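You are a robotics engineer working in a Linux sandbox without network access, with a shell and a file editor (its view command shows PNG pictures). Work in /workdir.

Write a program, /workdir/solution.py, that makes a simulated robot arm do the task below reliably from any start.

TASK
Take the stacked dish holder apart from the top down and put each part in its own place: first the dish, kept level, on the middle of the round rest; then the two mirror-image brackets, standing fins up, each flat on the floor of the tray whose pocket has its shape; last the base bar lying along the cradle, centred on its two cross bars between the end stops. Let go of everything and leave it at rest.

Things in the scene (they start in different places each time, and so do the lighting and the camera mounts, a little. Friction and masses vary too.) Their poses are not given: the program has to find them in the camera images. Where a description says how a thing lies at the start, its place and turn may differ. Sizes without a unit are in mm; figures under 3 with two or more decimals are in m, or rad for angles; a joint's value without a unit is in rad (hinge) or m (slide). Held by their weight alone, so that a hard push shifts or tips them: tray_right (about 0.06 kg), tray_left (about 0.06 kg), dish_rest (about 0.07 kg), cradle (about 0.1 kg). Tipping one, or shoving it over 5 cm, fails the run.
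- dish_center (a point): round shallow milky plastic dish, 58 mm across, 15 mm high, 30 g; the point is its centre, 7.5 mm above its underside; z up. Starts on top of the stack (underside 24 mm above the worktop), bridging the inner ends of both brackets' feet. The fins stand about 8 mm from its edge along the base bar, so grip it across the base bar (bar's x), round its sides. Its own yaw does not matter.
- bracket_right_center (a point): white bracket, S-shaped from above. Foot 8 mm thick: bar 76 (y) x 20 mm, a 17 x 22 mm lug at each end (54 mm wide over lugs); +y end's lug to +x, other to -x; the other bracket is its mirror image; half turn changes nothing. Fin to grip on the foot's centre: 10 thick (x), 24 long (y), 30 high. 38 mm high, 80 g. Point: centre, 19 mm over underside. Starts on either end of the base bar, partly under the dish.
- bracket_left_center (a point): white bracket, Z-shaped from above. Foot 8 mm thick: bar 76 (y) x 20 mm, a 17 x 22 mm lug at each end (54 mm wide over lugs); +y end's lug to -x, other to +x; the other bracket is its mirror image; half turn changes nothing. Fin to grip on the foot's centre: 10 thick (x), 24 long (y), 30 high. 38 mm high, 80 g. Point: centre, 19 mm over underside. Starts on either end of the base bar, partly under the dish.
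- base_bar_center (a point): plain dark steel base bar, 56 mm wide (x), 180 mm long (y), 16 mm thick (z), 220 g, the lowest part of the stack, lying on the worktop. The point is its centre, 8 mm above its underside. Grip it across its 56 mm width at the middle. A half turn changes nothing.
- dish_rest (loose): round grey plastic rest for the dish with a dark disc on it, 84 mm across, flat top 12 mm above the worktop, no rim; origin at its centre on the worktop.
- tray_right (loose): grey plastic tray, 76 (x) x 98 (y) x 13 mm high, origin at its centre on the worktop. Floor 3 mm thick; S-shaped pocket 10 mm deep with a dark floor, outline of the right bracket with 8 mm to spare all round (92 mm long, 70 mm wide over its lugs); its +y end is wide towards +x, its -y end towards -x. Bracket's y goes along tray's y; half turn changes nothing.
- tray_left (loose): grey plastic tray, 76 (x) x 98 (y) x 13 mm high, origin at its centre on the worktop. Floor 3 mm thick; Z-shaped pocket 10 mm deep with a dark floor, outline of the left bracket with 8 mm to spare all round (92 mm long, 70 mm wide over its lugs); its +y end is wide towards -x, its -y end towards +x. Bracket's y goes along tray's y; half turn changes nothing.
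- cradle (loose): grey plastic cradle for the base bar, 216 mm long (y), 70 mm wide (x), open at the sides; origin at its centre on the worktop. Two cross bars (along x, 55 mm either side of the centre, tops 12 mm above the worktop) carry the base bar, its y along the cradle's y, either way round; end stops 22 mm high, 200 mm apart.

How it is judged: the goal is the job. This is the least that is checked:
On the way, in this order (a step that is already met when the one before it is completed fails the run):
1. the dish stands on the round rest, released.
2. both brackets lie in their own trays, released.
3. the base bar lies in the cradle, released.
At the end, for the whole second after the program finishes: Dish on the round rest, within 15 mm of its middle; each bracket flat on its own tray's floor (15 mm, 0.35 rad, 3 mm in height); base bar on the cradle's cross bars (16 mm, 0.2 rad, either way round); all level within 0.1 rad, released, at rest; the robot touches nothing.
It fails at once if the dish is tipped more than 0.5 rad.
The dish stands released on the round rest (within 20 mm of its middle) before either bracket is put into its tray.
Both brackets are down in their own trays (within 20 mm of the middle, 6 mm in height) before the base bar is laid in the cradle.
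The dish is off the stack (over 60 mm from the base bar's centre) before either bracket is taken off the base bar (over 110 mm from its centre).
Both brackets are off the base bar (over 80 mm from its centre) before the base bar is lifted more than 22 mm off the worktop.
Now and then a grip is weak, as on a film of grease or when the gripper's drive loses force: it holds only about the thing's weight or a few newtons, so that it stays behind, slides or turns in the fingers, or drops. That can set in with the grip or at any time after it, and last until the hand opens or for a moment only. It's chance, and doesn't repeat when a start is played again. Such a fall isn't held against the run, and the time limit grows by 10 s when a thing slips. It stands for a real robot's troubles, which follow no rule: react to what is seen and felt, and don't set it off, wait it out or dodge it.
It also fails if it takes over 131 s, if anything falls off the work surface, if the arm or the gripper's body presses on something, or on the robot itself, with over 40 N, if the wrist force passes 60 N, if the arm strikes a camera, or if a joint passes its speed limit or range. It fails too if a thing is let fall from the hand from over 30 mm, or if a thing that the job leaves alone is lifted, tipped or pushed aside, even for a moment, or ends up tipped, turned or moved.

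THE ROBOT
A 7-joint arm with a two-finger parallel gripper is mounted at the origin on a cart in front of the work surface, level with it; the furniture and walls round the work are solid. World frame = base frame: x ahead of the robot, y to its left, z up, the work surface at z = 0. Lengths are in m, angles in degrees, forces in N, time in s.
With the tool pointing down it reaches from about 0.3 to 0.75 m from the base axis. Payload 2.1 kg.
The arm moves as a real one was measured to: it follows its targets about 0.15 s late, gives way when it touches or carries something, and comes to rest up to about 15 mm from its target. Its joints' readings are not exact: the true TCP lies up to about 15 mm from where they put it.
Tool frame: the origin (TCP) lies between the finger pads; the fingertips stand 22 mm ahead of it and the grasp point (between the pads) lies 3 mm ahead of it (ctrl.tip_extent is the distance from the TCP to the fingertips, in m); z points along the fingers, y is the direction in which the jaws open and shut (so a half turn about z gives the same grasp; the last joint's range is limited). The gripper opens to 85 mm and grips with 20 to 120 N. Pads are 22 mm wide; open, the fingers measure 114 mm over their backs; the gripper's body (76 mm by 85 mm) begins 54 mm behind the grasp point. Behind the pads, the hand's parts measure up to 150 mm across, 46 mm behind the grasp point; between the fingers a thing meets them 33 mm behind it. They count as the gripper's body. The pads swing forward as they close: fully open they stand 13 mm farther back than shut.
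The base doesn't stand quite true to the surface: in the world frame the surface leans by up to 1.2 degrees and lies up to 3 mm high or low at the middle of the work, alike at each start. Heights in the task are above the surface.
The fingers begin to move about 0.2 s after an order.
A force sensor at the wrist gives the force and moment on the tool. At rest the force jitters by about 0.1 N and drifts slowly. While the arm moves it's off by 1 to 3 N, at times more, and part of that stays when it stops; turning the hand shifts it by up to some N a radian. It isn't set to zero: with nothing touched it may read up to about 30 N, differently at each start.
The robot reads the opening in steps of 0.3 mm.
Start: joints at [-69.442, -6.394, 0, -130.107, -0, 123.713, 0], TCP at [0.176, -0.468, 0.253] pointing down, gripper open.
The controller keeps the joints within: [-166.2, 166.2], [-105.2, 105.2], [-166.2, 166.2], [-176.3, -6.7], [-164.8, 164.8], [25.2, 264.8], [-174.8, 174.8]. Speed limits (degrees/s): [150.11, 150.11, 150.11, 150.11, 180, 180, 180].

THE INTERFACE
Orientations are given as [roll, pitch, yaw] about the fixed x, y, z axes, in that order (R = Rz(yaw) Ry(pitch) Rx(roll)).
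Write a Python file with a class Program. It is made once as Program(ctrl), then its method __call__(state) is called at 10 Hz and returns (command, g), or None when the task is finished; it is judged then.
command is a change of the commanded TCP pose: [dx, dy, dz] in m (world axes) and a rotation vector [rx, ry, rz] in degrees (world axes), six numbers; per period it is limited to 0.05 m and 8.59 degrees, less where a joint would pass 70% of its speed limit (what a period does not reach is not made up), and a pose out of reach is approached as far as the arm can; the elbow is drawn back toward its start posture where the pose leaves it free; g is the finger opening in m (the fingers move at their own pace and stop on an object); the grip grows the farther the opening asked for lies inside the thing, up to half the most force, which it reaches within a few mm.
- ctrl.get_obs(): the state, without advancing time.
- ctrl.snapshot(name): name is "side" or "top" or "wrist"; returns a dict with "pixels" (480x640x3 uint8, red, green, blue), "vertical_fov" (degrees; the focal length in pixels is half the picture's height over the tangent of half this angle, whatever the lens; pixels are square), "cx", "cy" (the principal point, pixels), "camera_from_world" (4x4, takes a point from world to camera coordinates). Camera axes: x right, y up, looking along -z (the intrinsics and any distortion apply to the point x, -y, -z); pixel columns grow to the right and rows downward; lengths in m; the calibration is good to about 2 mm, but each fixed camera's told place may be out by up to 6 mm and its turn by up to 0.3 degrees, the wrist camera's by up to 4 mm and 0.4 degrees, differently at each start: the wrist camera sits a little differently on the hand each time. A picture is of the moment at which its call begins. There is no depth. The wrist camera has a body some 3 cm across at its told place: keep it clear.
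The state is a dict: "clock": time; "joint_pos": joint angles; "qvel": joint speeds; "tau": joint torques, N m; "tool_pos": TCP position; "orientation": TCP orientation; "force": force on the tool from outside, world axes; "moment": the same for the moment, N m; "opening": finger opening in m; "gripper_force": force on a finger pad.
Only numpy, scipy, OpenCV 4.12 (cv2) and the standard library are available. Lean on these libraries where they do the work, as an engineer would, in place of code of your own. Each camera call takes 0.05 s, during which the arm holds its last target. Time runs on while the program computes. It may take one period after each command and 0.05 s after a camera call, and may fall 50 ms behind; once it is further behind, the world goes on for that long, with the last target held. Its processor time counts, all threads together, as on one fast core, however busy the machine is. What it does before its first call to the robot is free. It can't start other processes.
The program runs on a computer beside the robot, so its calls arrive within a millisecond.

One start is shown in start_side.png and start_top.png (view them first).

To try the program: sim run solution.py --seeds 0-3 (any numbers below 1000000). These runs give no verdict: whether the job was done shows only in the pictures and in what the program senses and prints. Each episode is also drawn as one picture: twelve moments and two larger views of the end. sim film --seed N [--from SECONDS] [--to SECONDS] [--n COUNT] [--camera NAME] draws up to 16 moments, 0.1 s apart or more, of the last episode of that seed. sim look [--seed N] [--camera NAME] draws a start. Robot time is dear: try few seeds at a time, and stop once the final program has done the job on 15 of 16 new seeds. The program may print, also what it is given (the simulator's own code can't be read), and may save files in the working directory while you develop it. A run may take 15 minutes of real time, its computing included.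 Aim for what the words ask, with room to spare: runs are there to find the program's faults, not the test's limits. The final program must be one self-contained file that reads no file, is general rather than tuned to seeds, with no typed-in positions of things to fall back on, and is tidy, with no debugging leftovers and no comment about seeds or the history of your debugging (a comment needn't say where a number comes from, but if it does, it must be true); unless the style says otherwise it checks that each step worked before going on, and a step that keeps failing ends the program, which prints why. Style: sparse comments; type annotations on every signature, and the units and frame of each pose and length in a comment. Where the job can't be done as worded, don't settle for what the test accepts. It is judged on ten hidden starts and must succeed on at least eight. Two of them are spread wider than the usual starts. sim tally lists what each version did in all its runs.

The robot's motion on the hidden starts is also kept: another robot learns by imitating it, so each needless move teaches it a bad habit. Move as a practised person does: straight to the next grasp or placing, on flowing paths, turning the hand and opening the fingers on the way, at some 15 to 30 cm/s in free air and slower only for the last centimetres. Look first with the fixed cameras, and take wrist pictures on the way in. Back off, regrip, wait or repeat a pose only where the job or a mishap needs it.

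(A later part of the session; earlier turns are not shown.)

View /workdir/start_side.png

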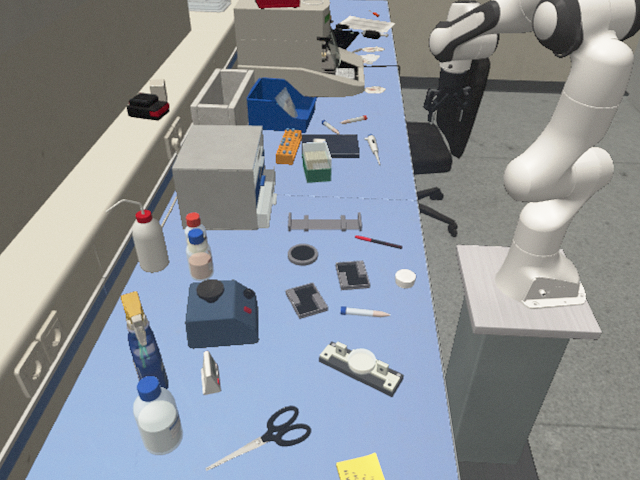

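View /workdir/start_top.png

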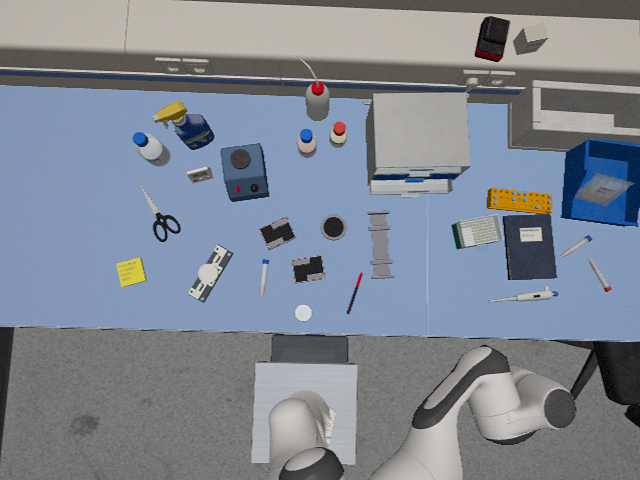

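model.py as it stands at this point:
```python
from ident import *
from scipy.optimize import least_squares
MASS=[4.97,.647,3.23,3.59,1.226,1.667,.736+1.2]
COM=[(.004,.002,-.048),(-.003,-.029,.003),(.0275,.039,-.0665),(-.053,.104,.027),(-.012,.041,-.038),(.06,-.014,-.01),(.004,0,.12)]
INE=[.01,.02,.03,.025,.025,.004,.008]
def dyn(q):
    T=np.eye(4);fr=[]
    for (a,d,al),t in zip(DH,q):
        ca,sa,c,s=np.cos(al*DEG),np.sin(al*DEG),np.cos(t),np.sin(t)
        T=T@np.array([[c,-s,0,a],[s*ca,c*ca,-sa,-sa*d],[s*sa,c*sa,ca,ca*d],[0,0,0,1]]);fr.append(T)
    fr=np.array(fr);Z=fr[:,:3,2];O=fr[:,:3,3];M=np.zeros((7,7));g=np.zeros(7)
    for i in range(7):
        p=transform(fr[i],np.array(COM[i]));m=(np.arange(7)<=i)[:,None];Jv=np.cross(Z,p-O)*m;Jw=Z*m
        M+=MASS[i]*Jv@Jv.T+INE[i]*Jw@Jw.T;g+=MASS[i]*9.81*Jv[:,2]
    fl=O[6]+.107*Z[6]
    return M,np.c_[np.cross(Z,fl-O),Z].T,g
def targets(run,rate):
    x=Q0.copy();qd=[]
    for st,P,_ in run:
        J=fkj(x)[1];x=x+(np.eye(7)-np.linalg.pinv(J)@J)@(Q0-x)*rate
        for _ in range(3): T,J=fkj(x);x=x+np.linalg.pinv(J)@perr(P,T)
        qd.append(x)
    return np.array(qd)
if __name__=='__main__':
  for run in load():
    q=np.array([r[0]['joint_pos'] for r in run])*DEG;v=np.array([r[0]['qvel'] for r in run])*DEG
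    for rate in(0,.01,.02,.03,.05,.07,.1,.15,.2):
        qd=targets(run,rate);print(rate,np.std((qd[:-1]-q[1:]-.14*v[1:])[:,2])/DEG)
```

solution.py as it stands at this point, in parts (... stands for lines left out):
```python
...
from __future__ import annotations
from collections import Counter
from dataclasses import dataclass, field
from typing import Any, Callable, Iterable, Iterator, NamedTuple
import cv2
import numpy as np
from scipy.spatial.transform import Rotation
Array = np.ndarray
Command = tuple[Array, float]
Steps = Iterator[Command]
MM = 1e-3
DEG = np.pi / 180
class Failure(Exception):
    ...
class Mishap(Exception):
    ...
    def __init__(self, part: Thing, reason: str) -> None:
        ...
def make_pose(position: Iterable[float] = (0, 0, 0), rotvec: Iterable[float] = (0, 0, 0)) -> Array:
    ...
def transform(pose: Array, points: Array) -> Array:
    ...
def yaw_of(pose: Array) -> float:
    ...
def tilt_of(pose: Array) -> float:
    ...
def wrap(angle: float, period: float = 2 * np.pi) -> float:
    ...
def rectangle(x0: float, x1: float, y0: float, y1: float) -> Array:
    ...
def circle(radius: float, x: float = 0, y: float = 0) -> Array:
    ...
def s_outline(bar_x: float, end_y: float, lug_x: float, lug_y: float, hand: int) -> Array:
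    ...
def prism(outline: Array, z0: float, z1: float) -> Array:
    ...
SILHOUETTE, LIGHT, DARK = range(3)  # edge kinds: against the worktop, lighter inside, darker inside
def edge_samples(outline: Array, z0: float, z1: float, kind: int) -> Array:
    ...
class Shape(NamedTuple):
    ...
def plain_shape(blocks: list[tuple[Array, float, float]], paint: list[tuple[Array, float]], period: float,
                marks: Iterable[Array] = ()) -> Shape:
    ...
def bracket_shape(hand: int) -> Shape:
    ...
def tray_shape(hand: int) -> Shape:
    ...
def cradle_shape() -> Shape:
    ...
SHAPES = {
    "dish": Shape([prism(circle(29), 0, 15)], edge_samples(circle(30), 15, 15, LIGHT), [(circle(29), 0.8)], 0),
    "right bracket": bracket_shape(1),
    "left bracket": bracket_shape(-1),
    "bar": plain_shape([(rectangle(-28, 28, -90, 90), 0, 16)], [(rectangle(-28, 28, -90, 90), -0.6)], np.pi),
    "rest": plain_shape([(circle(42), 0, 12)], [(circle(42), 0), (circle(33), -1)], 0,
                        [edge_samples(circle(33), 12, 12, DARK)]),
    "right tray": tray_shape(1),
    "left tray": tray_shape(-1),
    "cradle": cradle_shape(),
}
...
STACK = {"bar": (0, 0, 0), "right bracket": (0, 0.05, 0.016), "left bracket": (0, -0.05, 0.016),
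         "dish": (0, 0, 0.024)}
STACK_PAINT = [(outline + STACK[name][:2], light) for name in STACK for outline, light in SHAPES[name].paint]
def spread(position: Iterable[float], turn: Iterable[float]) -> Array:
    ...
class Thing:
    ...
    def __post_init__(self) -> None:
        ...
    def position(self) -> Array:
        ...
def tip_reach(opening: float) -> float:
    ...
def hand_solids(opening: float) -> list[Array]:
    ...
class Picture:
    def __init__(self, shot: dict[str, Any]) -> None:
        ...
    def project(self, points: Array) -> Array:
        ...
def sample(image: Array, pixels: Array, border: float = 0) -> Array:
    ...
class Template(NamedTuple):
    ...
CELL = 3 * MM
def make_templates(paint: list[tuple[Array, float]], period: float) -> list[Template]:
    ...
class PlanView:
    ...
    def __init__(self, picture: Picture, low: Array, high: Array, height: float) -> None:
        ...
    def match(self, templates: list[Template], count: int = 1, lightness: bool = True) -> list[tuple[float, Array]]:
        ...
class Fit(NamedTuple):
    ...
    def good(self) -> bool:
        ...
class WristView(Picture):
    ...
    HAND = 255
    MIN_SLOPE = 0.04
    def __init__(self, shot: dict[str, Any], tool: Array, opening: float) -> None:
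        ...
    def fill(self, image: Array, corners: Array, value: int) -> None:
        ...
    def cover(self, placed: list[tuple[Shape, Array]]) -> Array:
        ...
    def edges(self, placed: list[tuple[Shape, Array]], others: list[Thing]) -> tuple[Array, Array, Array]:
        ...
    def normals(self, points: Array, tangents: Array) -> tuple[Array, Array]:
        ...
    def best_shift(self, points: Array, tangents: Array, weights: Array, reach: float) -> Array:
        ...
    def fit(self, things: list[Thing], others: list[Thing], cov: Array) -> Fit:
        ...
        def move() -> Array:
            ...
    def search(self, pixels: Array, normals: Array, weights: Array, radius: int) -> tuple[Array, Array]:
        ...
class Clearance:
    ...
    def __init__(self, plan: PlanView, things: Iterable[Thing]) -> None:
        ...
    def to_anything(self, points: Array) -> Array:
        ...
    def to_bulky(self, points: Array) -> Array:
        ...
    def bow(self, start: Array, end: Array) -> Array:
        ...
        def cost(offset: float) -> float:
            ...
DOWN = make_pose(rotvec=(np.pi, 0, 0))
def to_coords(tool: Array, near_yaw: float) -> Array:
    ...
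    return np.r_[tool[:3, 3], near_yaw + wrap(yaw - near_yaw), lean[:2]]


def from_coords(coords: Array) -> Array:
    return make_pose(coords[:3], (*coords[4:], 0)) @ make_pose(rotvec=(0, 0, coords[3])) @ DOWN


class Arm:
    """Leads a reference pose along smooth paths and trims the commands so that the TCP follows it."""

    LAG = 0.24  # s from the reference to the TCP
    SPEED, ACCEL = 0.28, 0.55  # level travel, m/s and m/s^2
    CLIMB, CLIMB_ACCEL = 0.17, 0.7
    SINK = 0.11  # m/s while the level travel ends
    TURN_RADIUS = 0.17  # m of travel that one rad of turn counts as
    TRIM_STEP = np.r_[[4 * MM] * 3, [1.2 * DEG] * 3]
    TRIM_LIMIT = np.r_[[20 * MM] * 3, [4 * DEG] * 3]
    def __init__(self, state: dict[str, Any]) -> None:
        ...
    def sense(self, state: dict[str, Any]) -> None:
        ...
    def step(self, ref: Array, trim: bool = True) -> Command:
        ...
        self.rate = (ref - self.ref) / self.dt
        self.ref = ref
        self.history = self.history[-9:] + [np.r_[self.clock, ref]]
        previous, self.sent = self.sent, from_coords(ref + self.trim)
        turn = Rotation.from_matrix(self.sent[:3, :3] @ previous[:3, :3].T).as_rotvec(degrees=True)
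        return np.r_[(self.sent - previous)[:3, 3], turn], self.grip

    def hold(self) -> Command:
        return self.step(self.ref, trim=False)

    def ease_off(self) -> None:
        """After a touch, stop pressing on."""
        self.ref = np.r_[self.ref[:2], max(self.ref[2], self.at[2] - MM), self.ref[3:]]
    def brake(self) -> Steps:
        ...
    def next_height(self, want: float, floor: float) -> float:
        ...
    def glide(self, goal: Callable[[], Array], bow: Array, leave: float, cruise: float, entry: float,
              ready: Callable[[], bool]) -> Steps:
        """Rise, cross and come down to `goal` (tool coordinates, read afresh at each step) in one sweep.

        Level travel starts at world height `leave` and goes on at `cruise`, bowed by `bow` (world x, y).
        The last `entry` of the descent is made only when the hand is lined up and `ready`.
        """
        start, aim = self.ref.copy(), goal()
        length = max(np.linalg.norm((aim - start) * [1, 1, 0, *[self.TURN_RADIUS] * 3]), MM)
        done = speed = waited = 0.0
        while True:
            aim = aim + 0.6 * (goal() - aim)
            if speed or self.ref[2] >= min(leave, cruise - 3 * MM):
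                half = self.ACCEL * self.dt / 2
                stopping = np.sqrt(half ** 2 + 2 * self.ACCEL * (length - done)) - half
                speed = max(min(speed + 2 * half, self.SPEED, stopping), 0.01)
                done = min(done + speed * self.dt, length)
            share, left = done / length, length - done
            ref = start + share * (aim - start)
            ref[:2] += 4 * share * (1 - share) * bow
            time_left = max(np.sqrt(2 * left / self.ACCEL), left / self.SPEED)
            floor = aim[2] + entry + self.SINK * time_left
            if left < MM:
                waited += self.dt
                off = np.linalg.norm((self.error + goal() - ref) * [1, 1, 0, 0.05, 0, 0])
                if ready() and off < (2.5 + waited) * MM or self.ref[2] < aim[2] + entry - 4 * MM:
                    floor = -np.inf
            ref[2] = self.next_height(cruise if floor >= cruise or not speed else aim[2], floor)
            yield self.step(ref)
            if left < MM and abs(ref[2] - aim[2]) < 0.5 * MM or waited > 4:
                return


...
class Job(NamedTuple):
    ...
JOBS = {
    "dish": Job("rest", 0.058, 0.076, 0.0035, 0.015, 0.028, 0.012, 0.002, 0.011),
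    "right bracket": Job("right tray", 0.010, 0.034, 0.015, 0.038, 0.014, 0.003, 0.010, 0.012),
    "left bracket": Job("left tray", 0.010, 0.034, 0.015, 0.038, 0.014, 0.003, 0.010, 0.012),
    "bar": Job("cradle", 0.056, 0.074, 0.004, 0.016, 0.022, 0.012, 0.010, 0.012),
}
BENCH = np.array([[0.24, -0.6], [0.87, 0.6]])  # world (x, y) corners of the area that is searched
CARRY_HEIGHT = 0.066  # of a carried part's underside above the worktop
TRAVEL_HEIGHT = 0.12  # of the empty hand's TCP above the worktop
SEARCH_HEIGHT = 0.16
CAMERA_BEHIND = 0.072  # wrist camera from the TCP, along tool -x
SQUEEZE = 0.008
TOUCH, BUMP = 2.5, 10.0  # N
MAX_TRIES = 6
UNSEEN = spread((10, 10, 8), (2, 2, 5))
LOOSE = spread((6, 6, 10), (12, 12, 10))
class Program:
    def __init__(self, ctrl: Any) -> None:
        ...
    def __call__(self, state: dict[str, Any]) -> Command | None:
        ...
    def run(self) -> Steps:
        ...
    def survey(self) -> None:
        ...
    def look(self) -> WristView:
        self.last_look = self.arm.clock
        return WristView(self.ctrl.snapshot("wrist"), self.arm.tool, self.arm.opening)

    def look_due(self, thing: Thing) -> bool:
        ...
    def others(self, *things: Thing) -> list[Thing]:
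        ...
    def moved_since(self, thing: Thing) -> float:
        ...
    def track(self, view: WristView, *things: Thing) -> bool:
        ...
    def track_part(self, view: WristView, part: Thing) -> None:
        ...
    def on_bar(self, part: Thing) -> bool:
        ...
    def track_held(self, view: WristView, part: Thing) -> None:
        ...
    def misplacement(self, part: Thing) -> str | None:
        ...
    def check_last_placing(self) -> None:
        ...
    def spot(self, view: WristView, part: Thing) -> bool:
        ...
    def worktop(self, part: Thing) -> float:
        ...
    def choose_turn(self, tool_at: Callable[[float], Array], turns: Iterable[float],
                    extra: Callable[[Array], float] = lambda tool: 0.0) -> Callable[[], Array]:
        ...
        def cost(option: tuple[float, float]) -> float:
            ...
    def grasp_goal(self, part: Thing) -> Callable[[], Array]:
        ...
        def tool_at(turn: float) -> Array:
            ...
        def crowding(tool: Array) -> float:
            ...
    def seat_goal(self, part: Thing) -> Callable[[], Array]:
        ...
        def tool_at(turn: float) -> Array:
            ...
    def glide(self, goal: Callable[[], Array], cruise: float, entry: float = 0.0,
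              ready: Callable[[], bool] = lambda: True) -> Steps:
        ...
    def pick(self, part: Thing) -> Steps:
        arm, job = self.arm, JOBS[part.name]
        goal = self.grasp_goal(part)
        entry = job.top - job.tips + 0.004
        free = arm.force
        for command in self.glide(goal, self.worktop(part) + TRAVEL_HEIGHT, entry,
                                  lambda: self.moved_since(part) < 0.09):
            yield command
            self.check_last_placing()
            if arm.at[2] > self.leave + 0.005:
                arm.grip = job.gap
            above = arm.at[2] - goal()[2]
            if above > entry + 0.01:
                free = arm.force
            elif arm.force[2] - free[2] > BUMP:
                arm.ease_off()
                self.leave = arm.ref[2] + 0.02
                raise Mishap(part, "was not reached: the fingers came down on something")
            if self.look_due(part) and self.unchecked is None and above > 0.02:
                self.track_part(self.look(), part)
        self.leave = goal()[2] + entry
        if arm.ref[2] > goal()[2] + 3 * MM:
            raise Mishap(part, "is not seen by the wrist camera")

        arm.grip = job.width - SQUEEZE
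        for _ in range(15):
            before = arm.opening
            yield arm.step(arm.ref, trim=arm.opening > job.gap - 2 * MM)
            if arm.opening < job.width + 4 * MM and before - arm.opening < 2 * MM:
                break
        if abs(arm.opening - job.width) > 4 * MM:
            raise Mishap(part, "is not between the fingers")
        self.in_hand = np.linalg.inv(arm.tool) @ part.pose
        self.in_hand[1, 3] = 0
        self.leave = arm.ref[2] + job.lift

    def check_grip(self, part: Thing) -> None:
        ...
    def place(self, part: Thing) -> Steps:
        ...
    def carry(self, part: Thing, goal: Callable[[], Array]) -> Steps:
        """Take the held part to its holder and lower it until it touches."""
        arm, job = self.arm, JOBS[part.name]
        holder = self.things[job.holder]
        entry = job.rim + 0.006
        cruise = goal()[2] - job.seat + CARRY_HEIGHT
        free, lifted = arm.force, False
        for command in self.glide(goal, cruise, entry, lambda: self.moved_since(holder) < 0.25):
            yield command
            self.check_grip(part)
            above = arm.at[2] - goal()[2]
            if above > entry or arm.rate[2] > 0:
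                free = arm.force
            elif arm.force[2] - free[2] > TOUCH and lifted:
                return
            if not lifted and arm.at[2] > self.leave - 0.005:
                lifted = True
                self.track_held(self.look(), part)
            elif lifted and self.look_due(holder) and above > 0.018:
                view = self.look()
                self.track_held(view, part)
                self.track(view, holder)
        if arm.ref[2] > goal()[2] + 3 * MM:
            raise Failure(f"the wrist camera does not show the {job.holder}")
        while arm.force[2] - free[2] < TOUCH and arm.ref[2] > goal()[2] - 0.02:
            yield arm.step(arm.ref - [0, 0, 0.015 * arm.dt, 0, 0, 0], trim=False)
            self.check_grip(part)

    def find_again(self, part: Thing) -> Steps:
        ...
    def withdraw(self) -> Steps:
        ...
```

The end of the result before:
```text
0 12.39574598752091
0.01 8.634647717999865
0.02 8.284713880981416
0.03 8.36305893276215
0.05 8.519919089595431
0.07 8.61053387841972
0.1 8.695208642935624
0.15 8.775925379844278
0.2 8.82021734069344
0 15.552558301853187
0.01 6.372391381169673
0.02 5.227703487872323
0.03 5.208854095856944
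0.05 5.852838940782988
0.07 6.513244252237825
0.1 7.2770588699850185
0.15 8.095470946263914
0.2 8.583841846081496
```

```bash
cd /workdir; sed -i 's/@(Q0-x)\*rate/@((Q0-x)*[0,0,1,0,0,0,0])*rate/; s/(0,.01,.02,.03,.05,.07,.1,.15,.2)/(.03,.05,.07,.085,.1,.12,.15,.2,.3)/' model.py; python3 model.py
```

```text
0.03 1.8482135800738264
0.05 0.9865088072659208
0.07 0.7146392907995508
0.085 0.710319984007585
0.1 0.7992450063472434
0.12 0.9677585087058117
0.15 1.22159550317465
0.2 1.5617815646397186
0.3 1.983895714211959
0.03 6.593020020548691
0.05 4.069686608999047
0.07 1.991817236725091
0.085 1.089946703978073
0.1 1.2743066396208336
0.12 2.218459927980485
0.15 3.520072723956752
0.2 5.09500897331593
0.3 6.928011982669965
```

```bash
cd /workdir; cat > fitm.py <<'E'
from model import *
import time
P0=dict(kq=[40,30,50,25,35,25,10],dq=[4,6,5,5,3,2,1],kx=[750,15],dx=[37,2],fr=[.5,1,.5,1,.8,.8,.3],bi=[0]*7,arm=[.1],ms=[1],delay=[.03],ramp=[.1],gs=[0])
keys=list(P0);x0=np.concatenate([P0[k] for k in keys]).astype(float);ix=dict(zip(keys,np.split(np.arange(len(x0)),np.cumsum([len(P0[k]) for k in keys])[:-1])))
def mats(X,M,J):
    g=lambda k:X[:,ix[k]]
    A=J[:3].T@J[:3];B=J[3:].T@J[3:];I=np.eye(7)
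    K=g('kq')[:,None]*I+g('kx')[:,:1,None]*A+g('kx')[:,1:,None]*B
    D=g('dq')[:,None]*I+g('dx')[:,:1,None]*A+g('dx')[:,1:,None]*B
    return K,D,g('ms')[:,:,None]*M+g('arm')[:,:,None]*I
def advance(X,q,v,f,tgt,t0,t1,M,J,G):
    K,D,M=mats(X,M,J);n=max(1,int(round((t1-t0)/.01)));h=(t1-t0)/n;W=np.linalg.inv(M+h*D/2);fr=X[:,ix['fr']];b=X[:,ix['bi']]+X[:,ix['gs']]*G
    mv=lambda A,x:(A@x[...,None])[...,0]
    for i in range(n):
        tau=mv(K,tgt(t0+(i+.5)*h)-q-v*h/2)-mv(D,v)+b
        vn=v+h*mv(W,tau+f)
        for _ in range(2):
          for j in range(7):
            fj=np.clip(f[:,j]-vn[:,j]/(h*W[:,j,j]),-fr[:,j],fr[:,j]);vn=vn+h*W[:,:,j]*(fj-f[:,j])[:,None];f[:,j]=fj
        q=q+h*(v+vn)/2;v=vn
    return q,v,f
def tgtf(X,ts,qd):
    return lambda t:qd[0]+sum(np.clip((t-X[:,ix['delay']]-ts[i])/X[:,ix['ramp']],0,1)*(qd[i+1]-qd[i]) for i in range(len(ts)))
if __name__=='__main__':
  data=[]
  for run in load():
    t=np.array([r[0]['clock'] for r in run]);q=np.array([r[0]['joint_pos'] for r in run])*DEG;v=np.array([r[0]['qvel'] for r in run])*DEG
    x=Q0.copy();qd=[]
    for k,(st,P,_) in enumerate(run):
        k1=min(k+1,len(q)-1)
        for _ in range(3): T,J=fkj(x);Ji=np.linalg.pinv(J);x=x+Ji@perr(P,T)+(np.eye(7)-Ji@J)@((q[k1]+.14*v[k1])-x)
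        qd.append(x)
    ti=np.r_[t[1:]-.1,t[-1]];F=np.array([r[0]['force'] for r in run]);gf=np.array([r[0]['gripper_force'] for r in run])
    from scipy.ndimage import median_filter,maximum_filter1d
    bad=maximum_filter1d((np.abs(F[:,2]-np.median(F[:,2]))>3.5)*1,7)>0
    data.append((t,ti,q,v,np.array(qd),[dyn(a) for a in q],[fkj(a)[1] for a in q],bad))
  W=np.r_[[1e3]*3,[100]*3]
  def sim(X):
    R=[]
    for t,ti,q,v,qd,dy,Js,bad in data:
        f=np.zeros((len(X),7))
        for k in range(3,len(t)-1):
            if k==3 or bad[k]: Q=q[k]+0*f;V=v[k]+0*f
            Q,V,f=advance(X,Q,V,f,tgtf(X,ti[k-2:k+1],qd[k-3:k+1]),t[k],t[k+1],*dy[k])
            if not bad[k+1]: R.append((Q-q[k+1])@Js[k+1].T*W)
    return np.concatenate(R,1)
  sc=np.where(x0==0,.5,np.abs(x0));sc[ix['gs']]=.02
  fun=lambda x:np.r_[sim(x[None])[0],(x-x0)/sc*2]
  def jac(x):
    r=sim(np.vstack([x,x+np.diag(sc*.003)]));return np.vstack([((r[1:]-r[0])/(sc*.003)[:,None]).T,np.diag(2/sc)])
  r=least_squares(fun,x0,jac,x_scale=sc,max_nfev=25,verbose=1,bounds=(np.where(x0==0,-9,0),np.inf))
  for k in keys: print(k,r.x[ix[k]])
  print(sim(x0[None]).reshape(-1,6).std(0),sim(r.x[None]).reshape(-1,6).std(0));np.save('par.npy',r.x)
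E
time python3 fitm.py
```

```text
`ftol` termination condition is satisfied.
Function evaluations 16, initial cost 1.9341e+04, final cost 3.5503e+02, first-order optimality 7.22e+00.
kq [44.251 18.58  48.378 17.615 32.318 17.374  7.373]
dq [4.243 4.35  5.294 3.806 2.793 1.065 0.715]
kx [531.062   9.652]
dx [24.315  1.281]
fr [0.571 0.911 0.299 0.644 0.644 0.641 0.303]
bi [-0.013  0.743 -0.03  -0.2   -0.128  0.022 -0.066]
arm [0.037]
ms [0.751]
delay [0.055]
ramp [0.135]
gs [-0.022]
[2.914 5.189 2.82  0.391 0.425 1.534] [0.403 0.587 0.712 0.282 0.162 0.178]

real	0m34.434s
user	0m38.044s
sys	0m0.107s
```

```bash
cd /workdir; python3 - <<'E'
s=open('p2.py').read()
a=s.index('class Arm:');b=s.index('    def hold(self)')
s=s[:a]+'''class Servo:
    """The arm's spring-like response to its target, with values fitted to recorded moves."""

    LINKS = np.array([[0, 0.333, 0], [0, 0, -90], [0, 0.316, 90], [0.0825, 0, 90], [-0.0825, 0.384, -90],
                      [0, 0, 90], [0.088, 0, 90]])  # modified Denavit-Hartenberg a (m), d (m), alpha (degrees)
    FLANGE, TCP = 0.107, 0.2584  # along the last joint's axis
    MASSES = np.array([0, 0, 2.9, 2.0, 1.2, 0.9, 0.9, 1.1])  # kg, lumped at the joints and the flange
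    SPRING, SPRING_AT_FLANGE = np.array([44, 18.6, 48, 17.6, 32, 17.4, 7.4]), np.repeat([531, 9.7], 3)
    DAMPER, DAMPER_AT_FLANGE = np.array([4.2, 4.4, 5.3, 3.8, 2.8, 1.1, 0.7]), np.repeat([24.3, 1.3], 3)
    FRICTION = np.array([0.57, 0.91, 0.3, 0.64, 0.64, 0.64, 0.3])  # N m
    SAG = np.array([0, 1.4, 0, -0.55, -0.1, 0, -0.07])  # N m

    def __init__(self, joints: Array) -> None:
        frame, frames = np.eye(4), []
        for (a, d, alpha), angle in zip(self.LINKS, joints):
            frame = frame @ make_pose((a, 0, 0), (alpha * DEG, 0, 0)) @ make_pose((0, 0, d), (0, 0, angle))
            frames.append(frame)
        axes, origins = np.array(frames)[:, :3, 2], np.array(frames)[:, :3, 3]

        def jacobian(point: Array) -> Array:
            return np.c_[np.cross(axes, point - origins), axes].T

        flange_point = origins[6] + self.FLANGE * axes[6]
        flange = jacobian(flange_point)
        self.jacobian = jacobian(origins[6] + self.TCP * axes[6])[[0, 1, 2, 5, 3, 4]]  # rows as in to_coords
        self.inverse = np.linalg.pinv(self.jacobian)
        self.spring = np.diag(self.SPRING) + flange.T * self.SPRING_AT_FLANGE @ flange
        self.damper = np.diag(self.DAMPER) + flange.T * self.DAMPER_AT_FLANGE @ flange
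        self.inertia = 0.04 * np.eye(7)
        for i, (mass, point) in enumerate(zip(self.MASSES, [*origins, flange_point])):
            lever = jacobian(point)[:3] * (np.arange(7) <= i)
            self.inertia += mass * lever.T @ lever

    def lead(self, rate: Array, accel: Array, error: Array, joint_speeds: Array) -> Array:
        """How far the target must lead the tool (all in tool coordinates) for it to move like this."""
        elbow_drift = joint_speeds - self.inverse @ self.jacobian @ joint_speeds
        speeds = self.inverse @ rate + elbow_drift
        sliding = np.tanh((speeds + G['lam'] * self.inverse @ error) / G['eps'])
        torque = self.damper @ speeds + G['ms'] * self.inertia @ self.inverse @ accel + G['fr'] * self.FRICTION * sliding - self.SAG
        return self.jacobian @ np.linalg.solve(self.spring, torque)

G = dict(lam=2., eps=.03, ms=1., fr=.9, kp=.2, ki=.1, lag=.22, ev=.1)

class Arm:
    """Leads a reference along smooth paths, and commands the arm so that the TCP follows it."""

    SPEED, ACCEL = 0.28, 0.55  # level travel, m/s and m/s^2
    CLIMB, CLIMB_ACCEL = 0.17, 0.6
    SINK = 0.1  # m/s while the level travel ends
    TURN_RADIUS = 0.17  # m of travel that one rad of turn counts as
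    ERROR_LIMIT = np.r_[[6 * MM] * 3, [2 * DEG] * 3]
    TRIM_LIMIT = np.r_[[15 * MM] * 3, [4 * DEG] * 3]

    def __init__(self, state: dict[str, Any]) -> None:
        self.ref = np.r_[state["tool_pos"], state["orientation"][2] * DEG, 0, 0]  # tool coordinates
        self.rate = np.zeros(6)
        self.trim = np.zeros(6)
        self.sent = from_coords(self.ref)
        self.history = [np.r_[state["clock"] - 0.1, self.ref]]
        self.grip = state["opening"]
        self.sense(state)

    def sense(self, state: dict[str, Any]) -> None:
        self.clock = state["clock"]
        self.opening = state["opening"]
        self.force = np.array(state["force"])
        self.servo = Servo(np.radians(state["joint_pos"]))
        self.joint_speeds = np.radians(state["qvel"])
        self.tool = make_pose(state["tool_pos"])
        self.tool[:3, :3] = Rotation.from_euler("xyz", state["orientation"], degrees=True).as_matrix()
        self.at = to_coords(self.tool, self.ref[3])
        self.error = self.ref_at(self.clock - G['lag']) - self.at

    @property
    def dt(self) -> float:
        return float(np.clip(self.clock - self.history[-1][0], 0.1, 0.15))

    def ref_at(self, time: float) -> Array:
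        times, *tracks = np.transpose(self.history)
        return np.array([np.interp(time, times, track) for track in tracks])

    def step(self, ref: Array, touching: bool = False) -> Command:
        """Move the reference to `ref`. Errors are not fought while the hand may be touching something."""
        self.rate, self.ref = (ref - self.ref) / self.dt, ref
        self.history = self.history[-7:] + [np.r_[self.clock, ref]]
        middle, before = self.ref_at(self.clock - 0.1), self.ref_at(self.clock - 0.2)
        error = np.zeros(6) if touching else np.clip(self.error, -self.ERROR_LIMIT, self.ERROR_LIMIT)
        self.trim = np.clip(self.trim + G['ki'] * error, -self.TRIM_LIMIT, self.TRIM_LIMIT)
        lead = self.servo.lead((ref - before) / 0.2, (ref - 2 * middle + before) / 0.1 ** 2, error, self.joint_speeds)
        previous, self.sent = self.sent, from_coords(middle + lead + self.trim + G['kp'] * error)
        turn = Rotation.from_matrix(self.sent[:3, :3] @ previous[:3, :3].T).as_rotvec(degrees=True)
        return np.r_[(self.sent - previous)[:3, 3], turn], self.grip

'''+s[b:]
s=s.replace('trim=False','touching=True').replace('trim=arm.opening > job.gap - 2 * MM','touching=arm.opening < job.gap - 2 * MM')
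s=s.replace('time_left = max(np.sqrt(2 * left / self.ACCEL), left / self.SPEED)','''braking = min(left, self.SPEED ** 2 / 2 / self.ACCEL)
            time_left = np.sqrt(2 * braking / self.ACCEL) + (left - braking) / self.SPEED''')
s=s.replace('''        self.last_look = self.arm.clock
''','''        self.arm.clock += SNAPSHOT_TIME
        self.last_look = self.arm.clock
''').replace('SQUEEZE = ','SNAPSHOT_TIME = 0.05  # s\nSQUEEZE = ')
open('p2.py','w').write(s)
E
cat p1.py p2.py > solution.py; cp d/r0.pkl d/id0.pkl
cat > bed.py <<'E'
from fitm import *
import solution as S
X0=np.load('par.npy')
def episode(seed,verbose=False):
    rg=np.random.default_rng(seed);X=X0.copy()[None]
    if seed%2: X[:,ix['fr']]*=rg.uniform(.75,1.25,7)
    q=Q0[None].copy();v=0*q;f=0*q;t=0.;P=fkj(Q0)[0];ts=[-1,-1,-1];qd=[Q0]*4;load=[0]
    def state():
        T=fkj(q[0])[0];return dict(clock=t,tool_pos=T[:3,3],orientation=Rotation.from_matrix(T[:3,:3]).as_euler('xyz',degrees=True),opening=.08,force=np.zeros(3),joint_pos=q[0]/DEG,qvel=v[0]/DEG+rg.normal(0,.05,7))
    arm=S.Arm(state());out=[];rows=[];jerk=[]
    side=rg.choice([-1,1]);stack=np.r_[rg.uniform(.38,.55),side*rg.uniform(.2,.38)];yaw=rg.uniform(-1.5,1.5)
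    goals=[]
    for i in range(3): goals+=[np.r_[stack+rg.uniform(-.04,.04,2),.045,yaw,0,0],np.r_[rg.uniform(.42,.69),rg.uniform(-.18,.15),.035,yaw+rg.uniform(-1.2,1.2),0,0]]
    def steps():
        for i,g in enumerate(goals):
            t0=t;E=[]
            for c in arm.glide(lambda:g,np.zeros(2),arm.ref[2]+.02,max(arm.ref[2],.12 if i%2==0 else .09),.018,lambda:True):
                yield c
                if arm.at[2]<g[2]+.025 and np.linalg.norm((arm.at-g)[:2])<.03:E.append(arm.at-g)
            T=t-t0
            for k in range(4):
                yield arm.step(arm.ref);E.append(arm.at-g)
            E=np.array(E);out.append([np.linalg.norm(E[:,:2],axis=1).max()*1e3,np.linalg.norm(E[-1,:2])*1e3,abs(E[-1,2])*1e3,max(-E[:,2].min()*1e3,0),np.abs(E[-1,3:]).max()/DEG,T])
            load[0]=(i%2==0)*.8
    g=steps();n=0
    while True:
        arm.sense(state());pic=.05*(n%3==0 and arm.at[2]>.065 and arm.rate[2]<=0 and n%30>12);arm.clock+=pic;n+=1
        c=next(g,None)
        if c is None:break
        rows.append(np.r_[t,arm.ref[:3]*1e3,arm.at[2]*1e3,arm.error[:3]*1e3,arm.error[3:]/DEG,(S.to_coords(arm.sent,arm.ref[3])-arm.ref)[:3]*1e3])
        P=P.copy();P[:3,3]+=c[0][:3];P[:3,:3]=Rotation.from_rotvec(c[0][3:],degrees=True).as_matrix()@P[:3,:3]
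        x=qd[-1];J=fkj(x)[1];x=x+(np.eye(7)-np.linalg.pinv(J)@J)@((Q0-x)*[0,0,1,0,0,0,0])*.085
        for _ in range(2): T,J=fkj(x);x=x+np.linalg.pinv(J)@perr(P,T)
        ts=ts[1:]+[t+pic];qd=qd[1:]+[x];Xl=X.copy();Xl[:,ix['bi']]-=J[2]*load[0]
        q,v,f=advance(Xl,q,v,f,tgtf(X,ts,qd),t,t+.1+pic,*dyn(q[0]));t+=.1+pic
    rows=np.array(rows)
    if verbose: np.set_printoptions(precision=1,threshold=99999);print(rows[:95]);np.set_printoptions(precision=2)
    return np.c_[out,np.full(len(out),np.linalg.norm(rows[:,5:8],axis=1).mean())]
def ev(g):
    S.G.update(g);r=np.vstack([episode(s) for s in range(4)]);return r.mean(0),r.max(0)
if __name__=='__main__':
    import multiprocessing as mp
    print([ (X0[ix['bi']]+X0[ix['gs']]*dyn(np.radians(q))[2]) for q in ([0,20,0,-125,0,145,0],[0,42,0,-90,0,133,0],[0,5,0,-140,0,145,0])])
    b=dict(S.G);tests=[{}]+[{k:v} for k,vs in dict(lam=[0,5],eps=[.015,.06],ms=[.7,1.25],fr=[.6,1.05],kp=[0,.5],ki=[.04,.2],lag=[.205,.235]).items() for v in vs]
    np.set_printoptions(precision=2)
    for t,r in zip(tests,mp.Pool(4).map(ev,[{**b,**t} for t in tests])): print(f'{str(t):16s}',*r)
E
time OMP_NUM_THREADS=1 python3 bed.py
```

```text
[array([-0.013,  1.576, -0.037, -0.626, -0.136, -0.036, -0.066]), array([-0.013,  1.844, -0.043, -0.686, -0.139, -0.037, -0.066]), array([-0.013,  1.398, -0.032, -0.626, -0.136, -0.036, -0.066])]
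{}               [7.49 2.4  2.22 2.39 0.46 2.98 7.38] [12.27  6.43  4.55  4.95  1.22  5.75  7.78]
{'lam': 0}       [7.53 2.41 2.05 2.12 0.58 3.12 7.47] [12.91  6.58  5.63  5.83  1.54  5.85  8.28]
{'lam': 5}       [7.45 2.52 2.28 2.5  0.42 2.85 7.61] [12.22  5.91  3.97  4.02  0.92  5.75  8.67]
{'eps': 0.015}   [7.54 2.48 2.31 2.62 0.36 2.96 7.5 ] [12.54  6.52  4.85  5.16  1.1   5.85  8.71]
{'eps': 0.06}    [7.45 2.33 1.93 2.06 0.54 2.96 7.48] [12.14  5.97  4.55  4.7   1.43  5.75  7.76]
{'ms': 0.7}      [8.34 2.1  2.8  3.23 0.41 3.14 7.72] [13.33  6.66  5.08  5.45  1.23  5.75  8.81]
{'ms': 1.25}     [7.04 2.77 1.87 1.96 0.55 2.8  7.42] [11.73  6.15  4.1   4.56  1.2   5.75  8.4 ]
{'fr': 0.6}      [7.19 2.27 1.94 1.99 0.51 3.01 7.96] [11.23  5.6   5.13  5.18  1.45  5.85  8.74]
{'fr': 1.05}     [7.77 2.42 2.39 2.66 0.37 3.   7.24] [12.57  6.3   4.49  5.    1.    5.75  8.24]
{'kp': 0}        [8.16 3.24 2.27 2.3  0.59 2.89 8.45] [13.38  7.21  5.73  5.81  1.46  5.95  9.14]
{'kp': 0.5}      [6.59 2.33 2.   2.49 0.42 2.83 6.7 ] [10.57  4.81  3.51  4.06  1.03  5.75  7.3 ]
{'ki': 0.04}     [3.63 1.57 1.8  1.86 0.37 2.78 8.04] [7.34 2.94 3.11 3.18 0.98 5.95 8.91]
{'ki': 0.2}      [9.87 0.97 2.51 2.59 0.25 3.28 6.2 ] [13.16  2.96  3.22  3.22  0.66  5.05  6.69]
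{'lag': 0.205}   [8.25 2.66 2.73 2.93 0.54 3.   9.3 ] [13.05  7.44  5.68  6.09  1.45  5.95  9.82]
{'lag': 0.235}   [6.11 2.12 1.9  2.02 0.4  2.84 5.69] [9.56 4.99 3.42 3.87 1.09 5.45 5.87]

real	0m11.192s
user	0m40.121s
sys	0m0.084s
```

```bash
cd /workdir; sed -i 's/lag=.22/lag=.275/; s/0, 1.4, 0, -0.55, -0.1, 0, -0.07/0, 1.6, 0, -0.63, -0.14, 0, -0.07/' p2.py; cat p1.py p2.py > solution.py; sed -i 's/lag=\[.205,.235\]/lag=[.26,.29]/' bed.py; OMP_NUM_THREADS=1 python3 bed.py; python3 -c "
from bed import *
print(episode(0,True))"
```

```text
[array([-0.013,  1.576, -0.037, -0.626, -0.136, -0.036, -0.066]), array([-0.013,  1.844, -0.043, -0.686, -0.139, -0.037, -0.066]), array([-0.013,  1.398, -0.032, -0.626, -0.136, -0.036, -0.066])]
{}               [1.6  0.78 0.7  0.62 0.25 2.51 2.32] [2.38 1.69 2.94 2.94 0.49 4.35 2.76]
{'lam': 0}       [1.66 0.86 0.79 0.72 0.3  2.51 2.37] [2.77 1.75 3.31 3.31 0.6  4.35 2.81]
{'lam': 5}       [1.55 0.66 0.64 0.48 0.22 2.51 2.29] [2.4  1.22 2.61 2.61 0.36 4.35 2.73]
{'eps': 0.015}   [1.54 0.62 0.79 0.76 0.19 2.51 2.27] [2.44 1.2  2.47 2.47 0.41 4.35 2.76]
{'eps': 0.06}    [1.84 1.2  0.59 0.31 0.35 2.51 2.47] [2.82 2.07 2.75 2.75 0.65 4.35 2.83]
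{'ms': 0.7}      [1.74 0.7  0.74 0.74 0.28 2.55 2.6 ] [3.42 1.47 2.71 2.71 0.55 4.45 2.98]
{'ms': 1.25}     [1.63 0.94 0.57 0.43 0.25 2.51 2.36] [2.64 1.88 3.11 3.11 0.43 4.35 2.76]
{'fr': 0.6}      [2.18 1.3  0.71 0.48 0.36 2.51 3.  ] [3.65 2.01 3.03 3.03 0.72 4.35 3.29]
{'fr': 1.05}     [1.63 0.71 0.55 0.48 0.21 2.54 2.17] [3.08 1.39 2.4  2.4  0.51 4.45 2.66]
{'kp': 0}        [1.71 0.88 0.67 0.61 0.29 2.54 2.45] [3.21 1.77 2.7  2.7  0.47 4.45 2.98]
{'kp': 0.5}      [2.05 0.96 0.7  0.44 0.24 2.53 2.35] [3.04 2.59 2.11 2.11 0.57 4.45 2.77]
{'ki': 0.04}     [1.56 1.09 0.63 0.58 0.26 2.51 2.34] [2.75 1.87 3.04 3.04 0.43 4.35 2.81]
{'ki': 0.2}      [1.86 0.62 0.6  0.51 0.25 2.53 2.26] [3.15 1.56 2.4  2.4  0.5  4.35 2.62]
{'lag': 0.26}    [2.57 1.11 1.02 0.99 0.27 2.57 3.19] [4.73 2.07 3.07 3.07 0.71 4.55 3.39]
{'lag': 0.29}    [2.55 1.54 0.53 0.18 0.28 2.51 2.61] [4.97 2.47 1.55 1.55 0.51 4.35 2.82]
[[   0.   177.  -463.3  253.3  253.3    0.     0.     0.     0.     0.    -0.    -1.6    5.7    7.1]
 [   0.1  179.9 -453.5  253.3  252.9    0.    -0.1    0.4   -0.    -0.    -0.    -1.8    4.1    7.4]
 [   0.2  184.3 -438.9  253.3  252.5    0.2   -0.1    0.8    0.1   -0.1   -0.    -2.3    2.9    7.9]
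 [   0.3  190.1 -419.3  253.3  253.4    0.6    0.    -0.1    0.2   -0.1   -0.1   -3.     2.1    8. ]
 [   0.4  197.3 -394.9  253.3  254.9    0.6   -0.6   -1.5    0.1   -0.    -0.1   -3.8    1.2    8. ]
 [   0.5  204.7 -370.1  253.3  255.8    0.4   -1.5   -2.5   -0.     0.    -0.2   -3.9   -0.6    6.4]
 [   0.6  212.1 -345.2  253.3  256.     0.3   -2.    -2.7   -0.1    0.1   -0.3   -4.4   -0.4    6.3]
 [   0.7  219.5 -320.3  253.3  255.4    0.3   -1.8   -2.1   -0.     0.1   -0.3   -6.     2.1    6.9]
 [   0.8  226.9 -295.5  253.3  254.6    0.    -1.5   -1.3   -0.     0.1   -0.1   -7.1    3.1    7.3]
 [   0.9  234.3 -270.6  253.3  254.2   -0.5   -0.7   -0.9   -0.     0.3    0.1   -7.7    2.9    7.4]
 [   1.   241.7 -245.7  253.3  254.2   -0.6   -0.4   -0.9   -0.     0.4    0.2   -8.1    2.4    7.2]
 [   1.1  249.1 -220.9  253.3  254.7   -0.1   -1.2   -1.4   -0.     0.3    0.1   -8.3    1.5    6.8]
 [   1.2  256.4 -196.   253.3  255.2    0.2   -1.6   -1.9   -0.     0.3    0.1   -8.5    0.6    6.2]
 [   1.3  263.8 -171.2  253.3  255.4    0.4   -1.7   -2.    -0.     0.3    0.1   -8.6   -0.3    5.6]
 [   1.4  271.2 -146.3  253.3  255.     0.6   -1.6   -1.7   -0.     0.4    0.2   -8.7   -1.2    5.1]
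 [   1.5  282.3 -109.   253.3  254.6    0.8   -1.3   -1.3    0.     0.5    0.3   -8.7   -2.1    4.7]
 [   1.7  289.7  -84.1  253.3  254.5    2.2    2.2   -1.2    0.4    0.7    0.4   -8.2   -2.2    4. ]
 [   1.8  297.1  -59.3  253.3  254.4    2.8    5.    -1.1    0.7    0.6    0.6   -7.8   -1.7    3.5]
 [   1.9  308.2  -22.   253.3  254.     1.2    0.8   -0.7    0.     0.4    0.7   -7.1   -3.1    4.1]
 [   2.   315.5    2.9  247.3  253.7    1.6    0.8   -0.4   -0.5    0.6    0.7    4.1   -6.4   -0.3]
 [   2.1  322.9   27.7  236.9  252.5    4.4    4.8    0.8    0.1    0.5    0.8    4.7   -5.3    0.1]
 [   2.2  334.    65.   221.9  251.1    5.6    3.3    0.7   -0.1    0.5    0.8    6.6   -4.3    2.4]
 [   2.4  341.4   89.9  211.9  241.6    3.8    5.8   -2.     0.1    0.8    1.2    7.6   -1.7    1.6]
 [   2.5  348.8  114.8  201.9  232.5    3.     9.8   -3.1    0.4    0.7    1.3    8.    -0.4    0.6]
 [   2.6  359.9  152.   186.9  222.5    1.1    5.9   -3.1   -0.1    0.5    1.2    8.     0.9   -0.5]
 [   2.7  367.3  176.9  176.9  207.3    0.7    2.6   -2.9   -0.    -0.     0.5    8.4   -2.    -1.4]
 [   2.8  374.7  201.8  166.9  197.8    0.2    4.8   -3.4    0.5   -0.7    0.2    8.6   -0.5   -2.4]
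 [   2.9  385.7  239.1  151.9  186.9   -0.5    2.8   -2.4    0.    -0.5    0.     8.8    0.4   -3.2]
 [   3.1  393.1  263.9  141.9  170.4    0.8    1.5   -0.9   -0.1   -0.    -0.4    9.4    1.6   -3.8]
 [   3.2  400.5  288.8  131.9  161.2    0.2    5.2   -1.7    0.     0.1   -0.5    9.6    3.4   -4.6]
 [   3.3  407.9  313.6  121.9  151.4   -1.     1.7   -2.    -0.4   -0.    -0.2   10.1    3.    -5.2]
 [   3.4  415.3  338.5  111.9  140.6   -0.3   -3.3   -1.2   -0.6   -0.4   -0.3   10.8    2.2   -5.5]
 [   3.5  421.7  360.1  101.8  129.4    0.2   -5.6    0.    -0.5   -0.7   -0.6   10.9    0.2   -3.6]
 [   3.6  426.6  376.8   91.7  118.    -0.8   -4.7    1.5   -0.3   -0.9   -0.9    9.5   -1.1   -1.3]
 [   3.7  430.2  388.6   81.5  106.5   -2.4   -2.9    2.9   -0.1   -1.    -0.8    9.3    0.4    0.2]
 [   3.8  432.2  395.5   70.7   95.3   -2.8   -2.3    4.    -0.    -1.    -0.6    9.4    2.4    1.6]
 [   3.9  432.6  396.9   63.    85.1   -2.1   -2.6    4.1   -0.    -0.9   -0.4    8.5    1.8    4.7]
 [   4.   432.6  396.9   55.3   75.6   -1.2   -2.3    3.2   -0.    -0.5   -0.3    6.8    3.4    2.4]
 [   4.1  432.6  396.9   49.7   67.1   -0.7   -0.7    1.7   -0.    -0.1   -0.3    4.7    3.2    2.7]
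 [   4.2  432.6  396.9   46.2   59.7   -0.7    0.1    1.3    0.     0.1   -0.3    3.4    3.5    2.3]
 [   4.3  432.6  396.9   45.    52.8   -0.6    0.4    1.1    0.     0.1   -0.3    2.7    2.7    2.7]
 [   4.4  432.6  396.9   45.    47.4   -0.5    0.5    1.4    0.1   -0.    -0.4    1.2    0.6    4.4]
 [   4.5  432.6  396.9   45.    44.3   -0.6    0.6    1.5    0.1    0.    -0.3    0.4   -0.1    4.7]
 [   4.5  432.6  396.9   45.    43.4   -0.5    0.9    1.6   -0.     0.2   -0.2    0.4    0.3    4.7]
 [   4.6  432.6  396.9   45.    42.5    0.2    0.9    2.5    0.1    0.3   -0.2    0.5    0.4    5.4]
 [   4.7  432.6  396.9   51.    42.1    0.6    0.8    2.9    0.2    0.3   -0.3   -2.5   -5.4    9.1]
 [   4.8  432.6  396.9   63.    41.9    0.6    0.8    3.1    0.2    0.3   -0.4   -4.7   -7.     7.9]
 [   4.9  432.6  396.9   76.1   44.4   -0.5    0.5    2.1    0.1    0.2   -0.2   -5.8   -6.2    4.6]
 [   5.   432.6  391.8   85.    52.7   -2.6   -1.1    1.3    0.1   -0.1    0.    -6.3   -6.     3.9]
 [   5.1  432.5  381.6   89.7   64.7   -3.    -1.6    1.6    0.1   -0.2    0.    -6.4   -3.9    6. ]
 [   5.2  432.3  366.2   90.    76.4   -2.3   -1.1    1.9    0.1   -0.2   -0.    -4.4    1.6    7.5]
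 [   5.3  432.1  345.7   90.    84.7   -1.9   -1.3    1.5    0.1   -0.3    0.    -5.6    2.1   11. ]
 [   5.4  431.8  320.1   90.    88.6   -0.7   -0.5    1.2    0.3   -0.1   -0.2   -6.5    3.7   12. ]
 [   5.5  431.5  294.1   90.    89.9    0.1   -0.2    0.1    0.2    0.    -0.3   -6.6    5.8   11.1]
 [   5.6  431.1  255.    90.    90.5    0.6   -0.2   -0.5   -0.1    0.1   -0.3   -6.1    6.7   10.8]
 [   5.8  430.9  229.    90.    90.9    0.8   -2.5   -0.9   -0.7   -0.    -0.2   -5.5    7.    10.5]
 [   5.9  430.6  202.9   90.    90.7    1.2   -5.3   -0.7   -0.9   -0.1   -0.2   -4.9    6.4   10.4]
 [   6.   430.2  163.8   90.    89.8    0.8   -1.2    0.2   -0.4   -0.1   -0.3   -4.5    7.8   10.4]
 [   6.1  429.9  137.8   90.    89.9    0.1    1.3    0.1   -0.3   -0.1   -0.2   -4.1    9.3   10.2]
 [   6.2  429.6  112.1   90.    90.6    0.6   -3.    -0.6   -0.5   -0.2   -0.1   -3.5    8.4    9.7]
 [   6.3  429.4   91.6   87.7   90.5    0.9   -1.1   -0.5   -0.2   -0.1   -0.2   -1.8    8.7    7.5]
 [   6.4  429.2   76.2   79.4   90.3    0.8    2.    -0.3    0.    -0.1   -0.1    3.1    8.6    1.3]
 [   6.5  429.1   66.    67.2   89.2    0.7    2.5    0.2    0.1   -0.1   -0.1    5.3    6.4    1.9]
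 [   6.6  429.1   60.8   56.6   85.     0.5    1.6    0.7   -0.    -0.1   -0.     5.1    4.2    5. ]
 [   6.7  429.1   60.8   48.1   76.6    0.3   -0.    -0.2   -0.1   -0.1    0.     5.7    2.4    4.4]
 [   6.8  429.1   60.8   41.6   65.6    0.1   -0.7   -1.    -0.3    0.     0.     6.3    1.7    4. ]
 [   6.9  429.1   60.8   37.3   55.     0.1   -0.3   -0.6   -0.3    0.1    0.     6.1    1.6    3.6]
 [   7.   429.1   60.8   35.1   46.2    0.6    0.5    0.2   -0.2    0.1   -0.     5.9    2.     3.4]
 [   7.1  429.1   60.8   35.1   39.9    1.1    0.7    0.6   -0.2    0.1    0.     4.4    1.9    4. ]
 [   7.2  429.1   60.8   35.1   36.3    1.3    0.6    0.5   -0.2    0.1    0.     1.4    1.4    5.2]
 [   7.3  429.1   60.8   35.1   35.2    1.2    0.3   -0.1   -0.2    0.1   -0.     2.1    1.4    4.6]
 [   7.4  429.1   60.8   35.1   35.4    0.8    0.2   -0.4   -0.2    0.1   -0.     2.     1.4    4.6]
 [   7.5  429.1   60.8   41.1   35.5    0.7    0.2   -0.4   -0.2    0.1    0.    -4.6    0.5   12.3]
 [   7.6  429.1   60.8   53.1   35.6    0.4    0.2   -0.5   -0.2    0.1    0.    -7.    -0.    11.6]
 [   7.7  429.1   60.8   70.1   37.4   -0.7    0.    -0.8   -0.2    0.1    0.2   -8.9   -0.5   10.1]
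 [   7.8  430.2   65.7   87.1   45.    -1.8   -0.3   -1.    -0.2    0.     0.3   -8.2   -0.7    5.1]
 [   7.9  432.5   75.6  101.7   58.8   -2.4   -0.7   -1.4   -0.2   -0.     0.2   -5.2   -2.2    2.5]
 [   8.   436.    90.5  112.2   75.5   -2.1   -1.    -1.1   -0.1   -0.1    0.2   -4.1   -4.4    1. ]
 [   8.1  440.6  110.3  118.5   91.1   -0.7   -0.2   -0.3    0.1   -0.1    0.1   -2.9   -6.2    1.2]
 [   8.2  446.4  135.   120.   104.1   -0.6    0.1    0.2    0.3   -0.2    0.2    1.3   -7.2   -4.2]
 [   8.3  452.2  160.2  120.   113.5   -0.9   -0.5    0.3    0.6   -0.2    0.2    1.2   -8.7   -1.3]
 [   8.4  461.   198.   120.   119.7   -0.2   -0.7   -0.9    0.5   -0.2    0.2    1.5   -9.2   -0.7]
 [   8.6  466.9  223.2  120.   121.5    1.2    2.    -1.5    0.9   -0.4    0.1    2.6   -8.5   -1.3]
 [   8.7  472.8  248.4  120.   120.6    1.5    5.6   -0.6    1.    -0.4    0.1    3.2   -7.1   -1.4]
 [   8.8  481.6  286.2  120.   120.9    0.8    1.8   -0.9    0.4   -0.4    0.1    3.7   -7.5   -1.8]
 [   8.9  487.4  311.3  114.   120.3    1.4   -2.    -0.3    0.4   -0.3   -0.     6.1   -7.    -3.7]
 [   9.   492.6  333.4  102.3  119.4    1.     2.4    0.6    0.6   -0.2   -0.1    8.7   -4.    -0.9]
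 [   9.1  498.2  357.5   86.9  117.9   -0.7    0.9    0.6    0.2   -0.3    0.    10.    -0.9    2.8]
 [   9.3  500.4  367.1   76.5  105.9   -1.4   -1.8   -0.6    0.3   -0.5    0.3    9.1   -0.3    3.6]
 [   9.4  501.5  371.6   66.    94.6   -1.6    0.3   -0.     0.3   -0.3    0.3    8.5    1.9    4.1]
 [   9.5  501.5  371.6   57.6   83.7   -1.1    0.6    0.6    0.2   -0.1    0.2    7.1    3.2    5.5]
 [   9.6  501.5  371.6   51.3   72.9    0.3   -0.9    1.     0.     0.1   -0.     4.6    3.5    4.1]
 [   9.7  501.5  371.6   47.1   63.2    0.9   -1.5    0.7    0.1    0.2   -0.2    3.8    3.5    3.4]
 [   9.8  501.5  371.6   45.    55.2    0.6   -1.4    0.8    0.2    0.2   -0.2    3.6    2.7    2.9]
 [   9.9  501.5  371.6   45.    49.3    0.1   -0.4    0.9    0.3    0.1   -0.3    2.1    1.4    3.8]]
[[1.08 1.06 2.94 2.94 0.35 4.35 2.42]
 [1.39 0.78 0.45 0.   0.16 2.4  2.42]
 [1.79 0.19 0.54 0.54 0.33 2.35 2.42]
 [2.38 0.42 0.37 0.37 0.36 2.75 2.42]
 [1.59 0.73 0.48 0.48 0.3  2.8  2.42]
 [1.52 0.67 0.93 0.93 0.23 2.55 2.42]]
```

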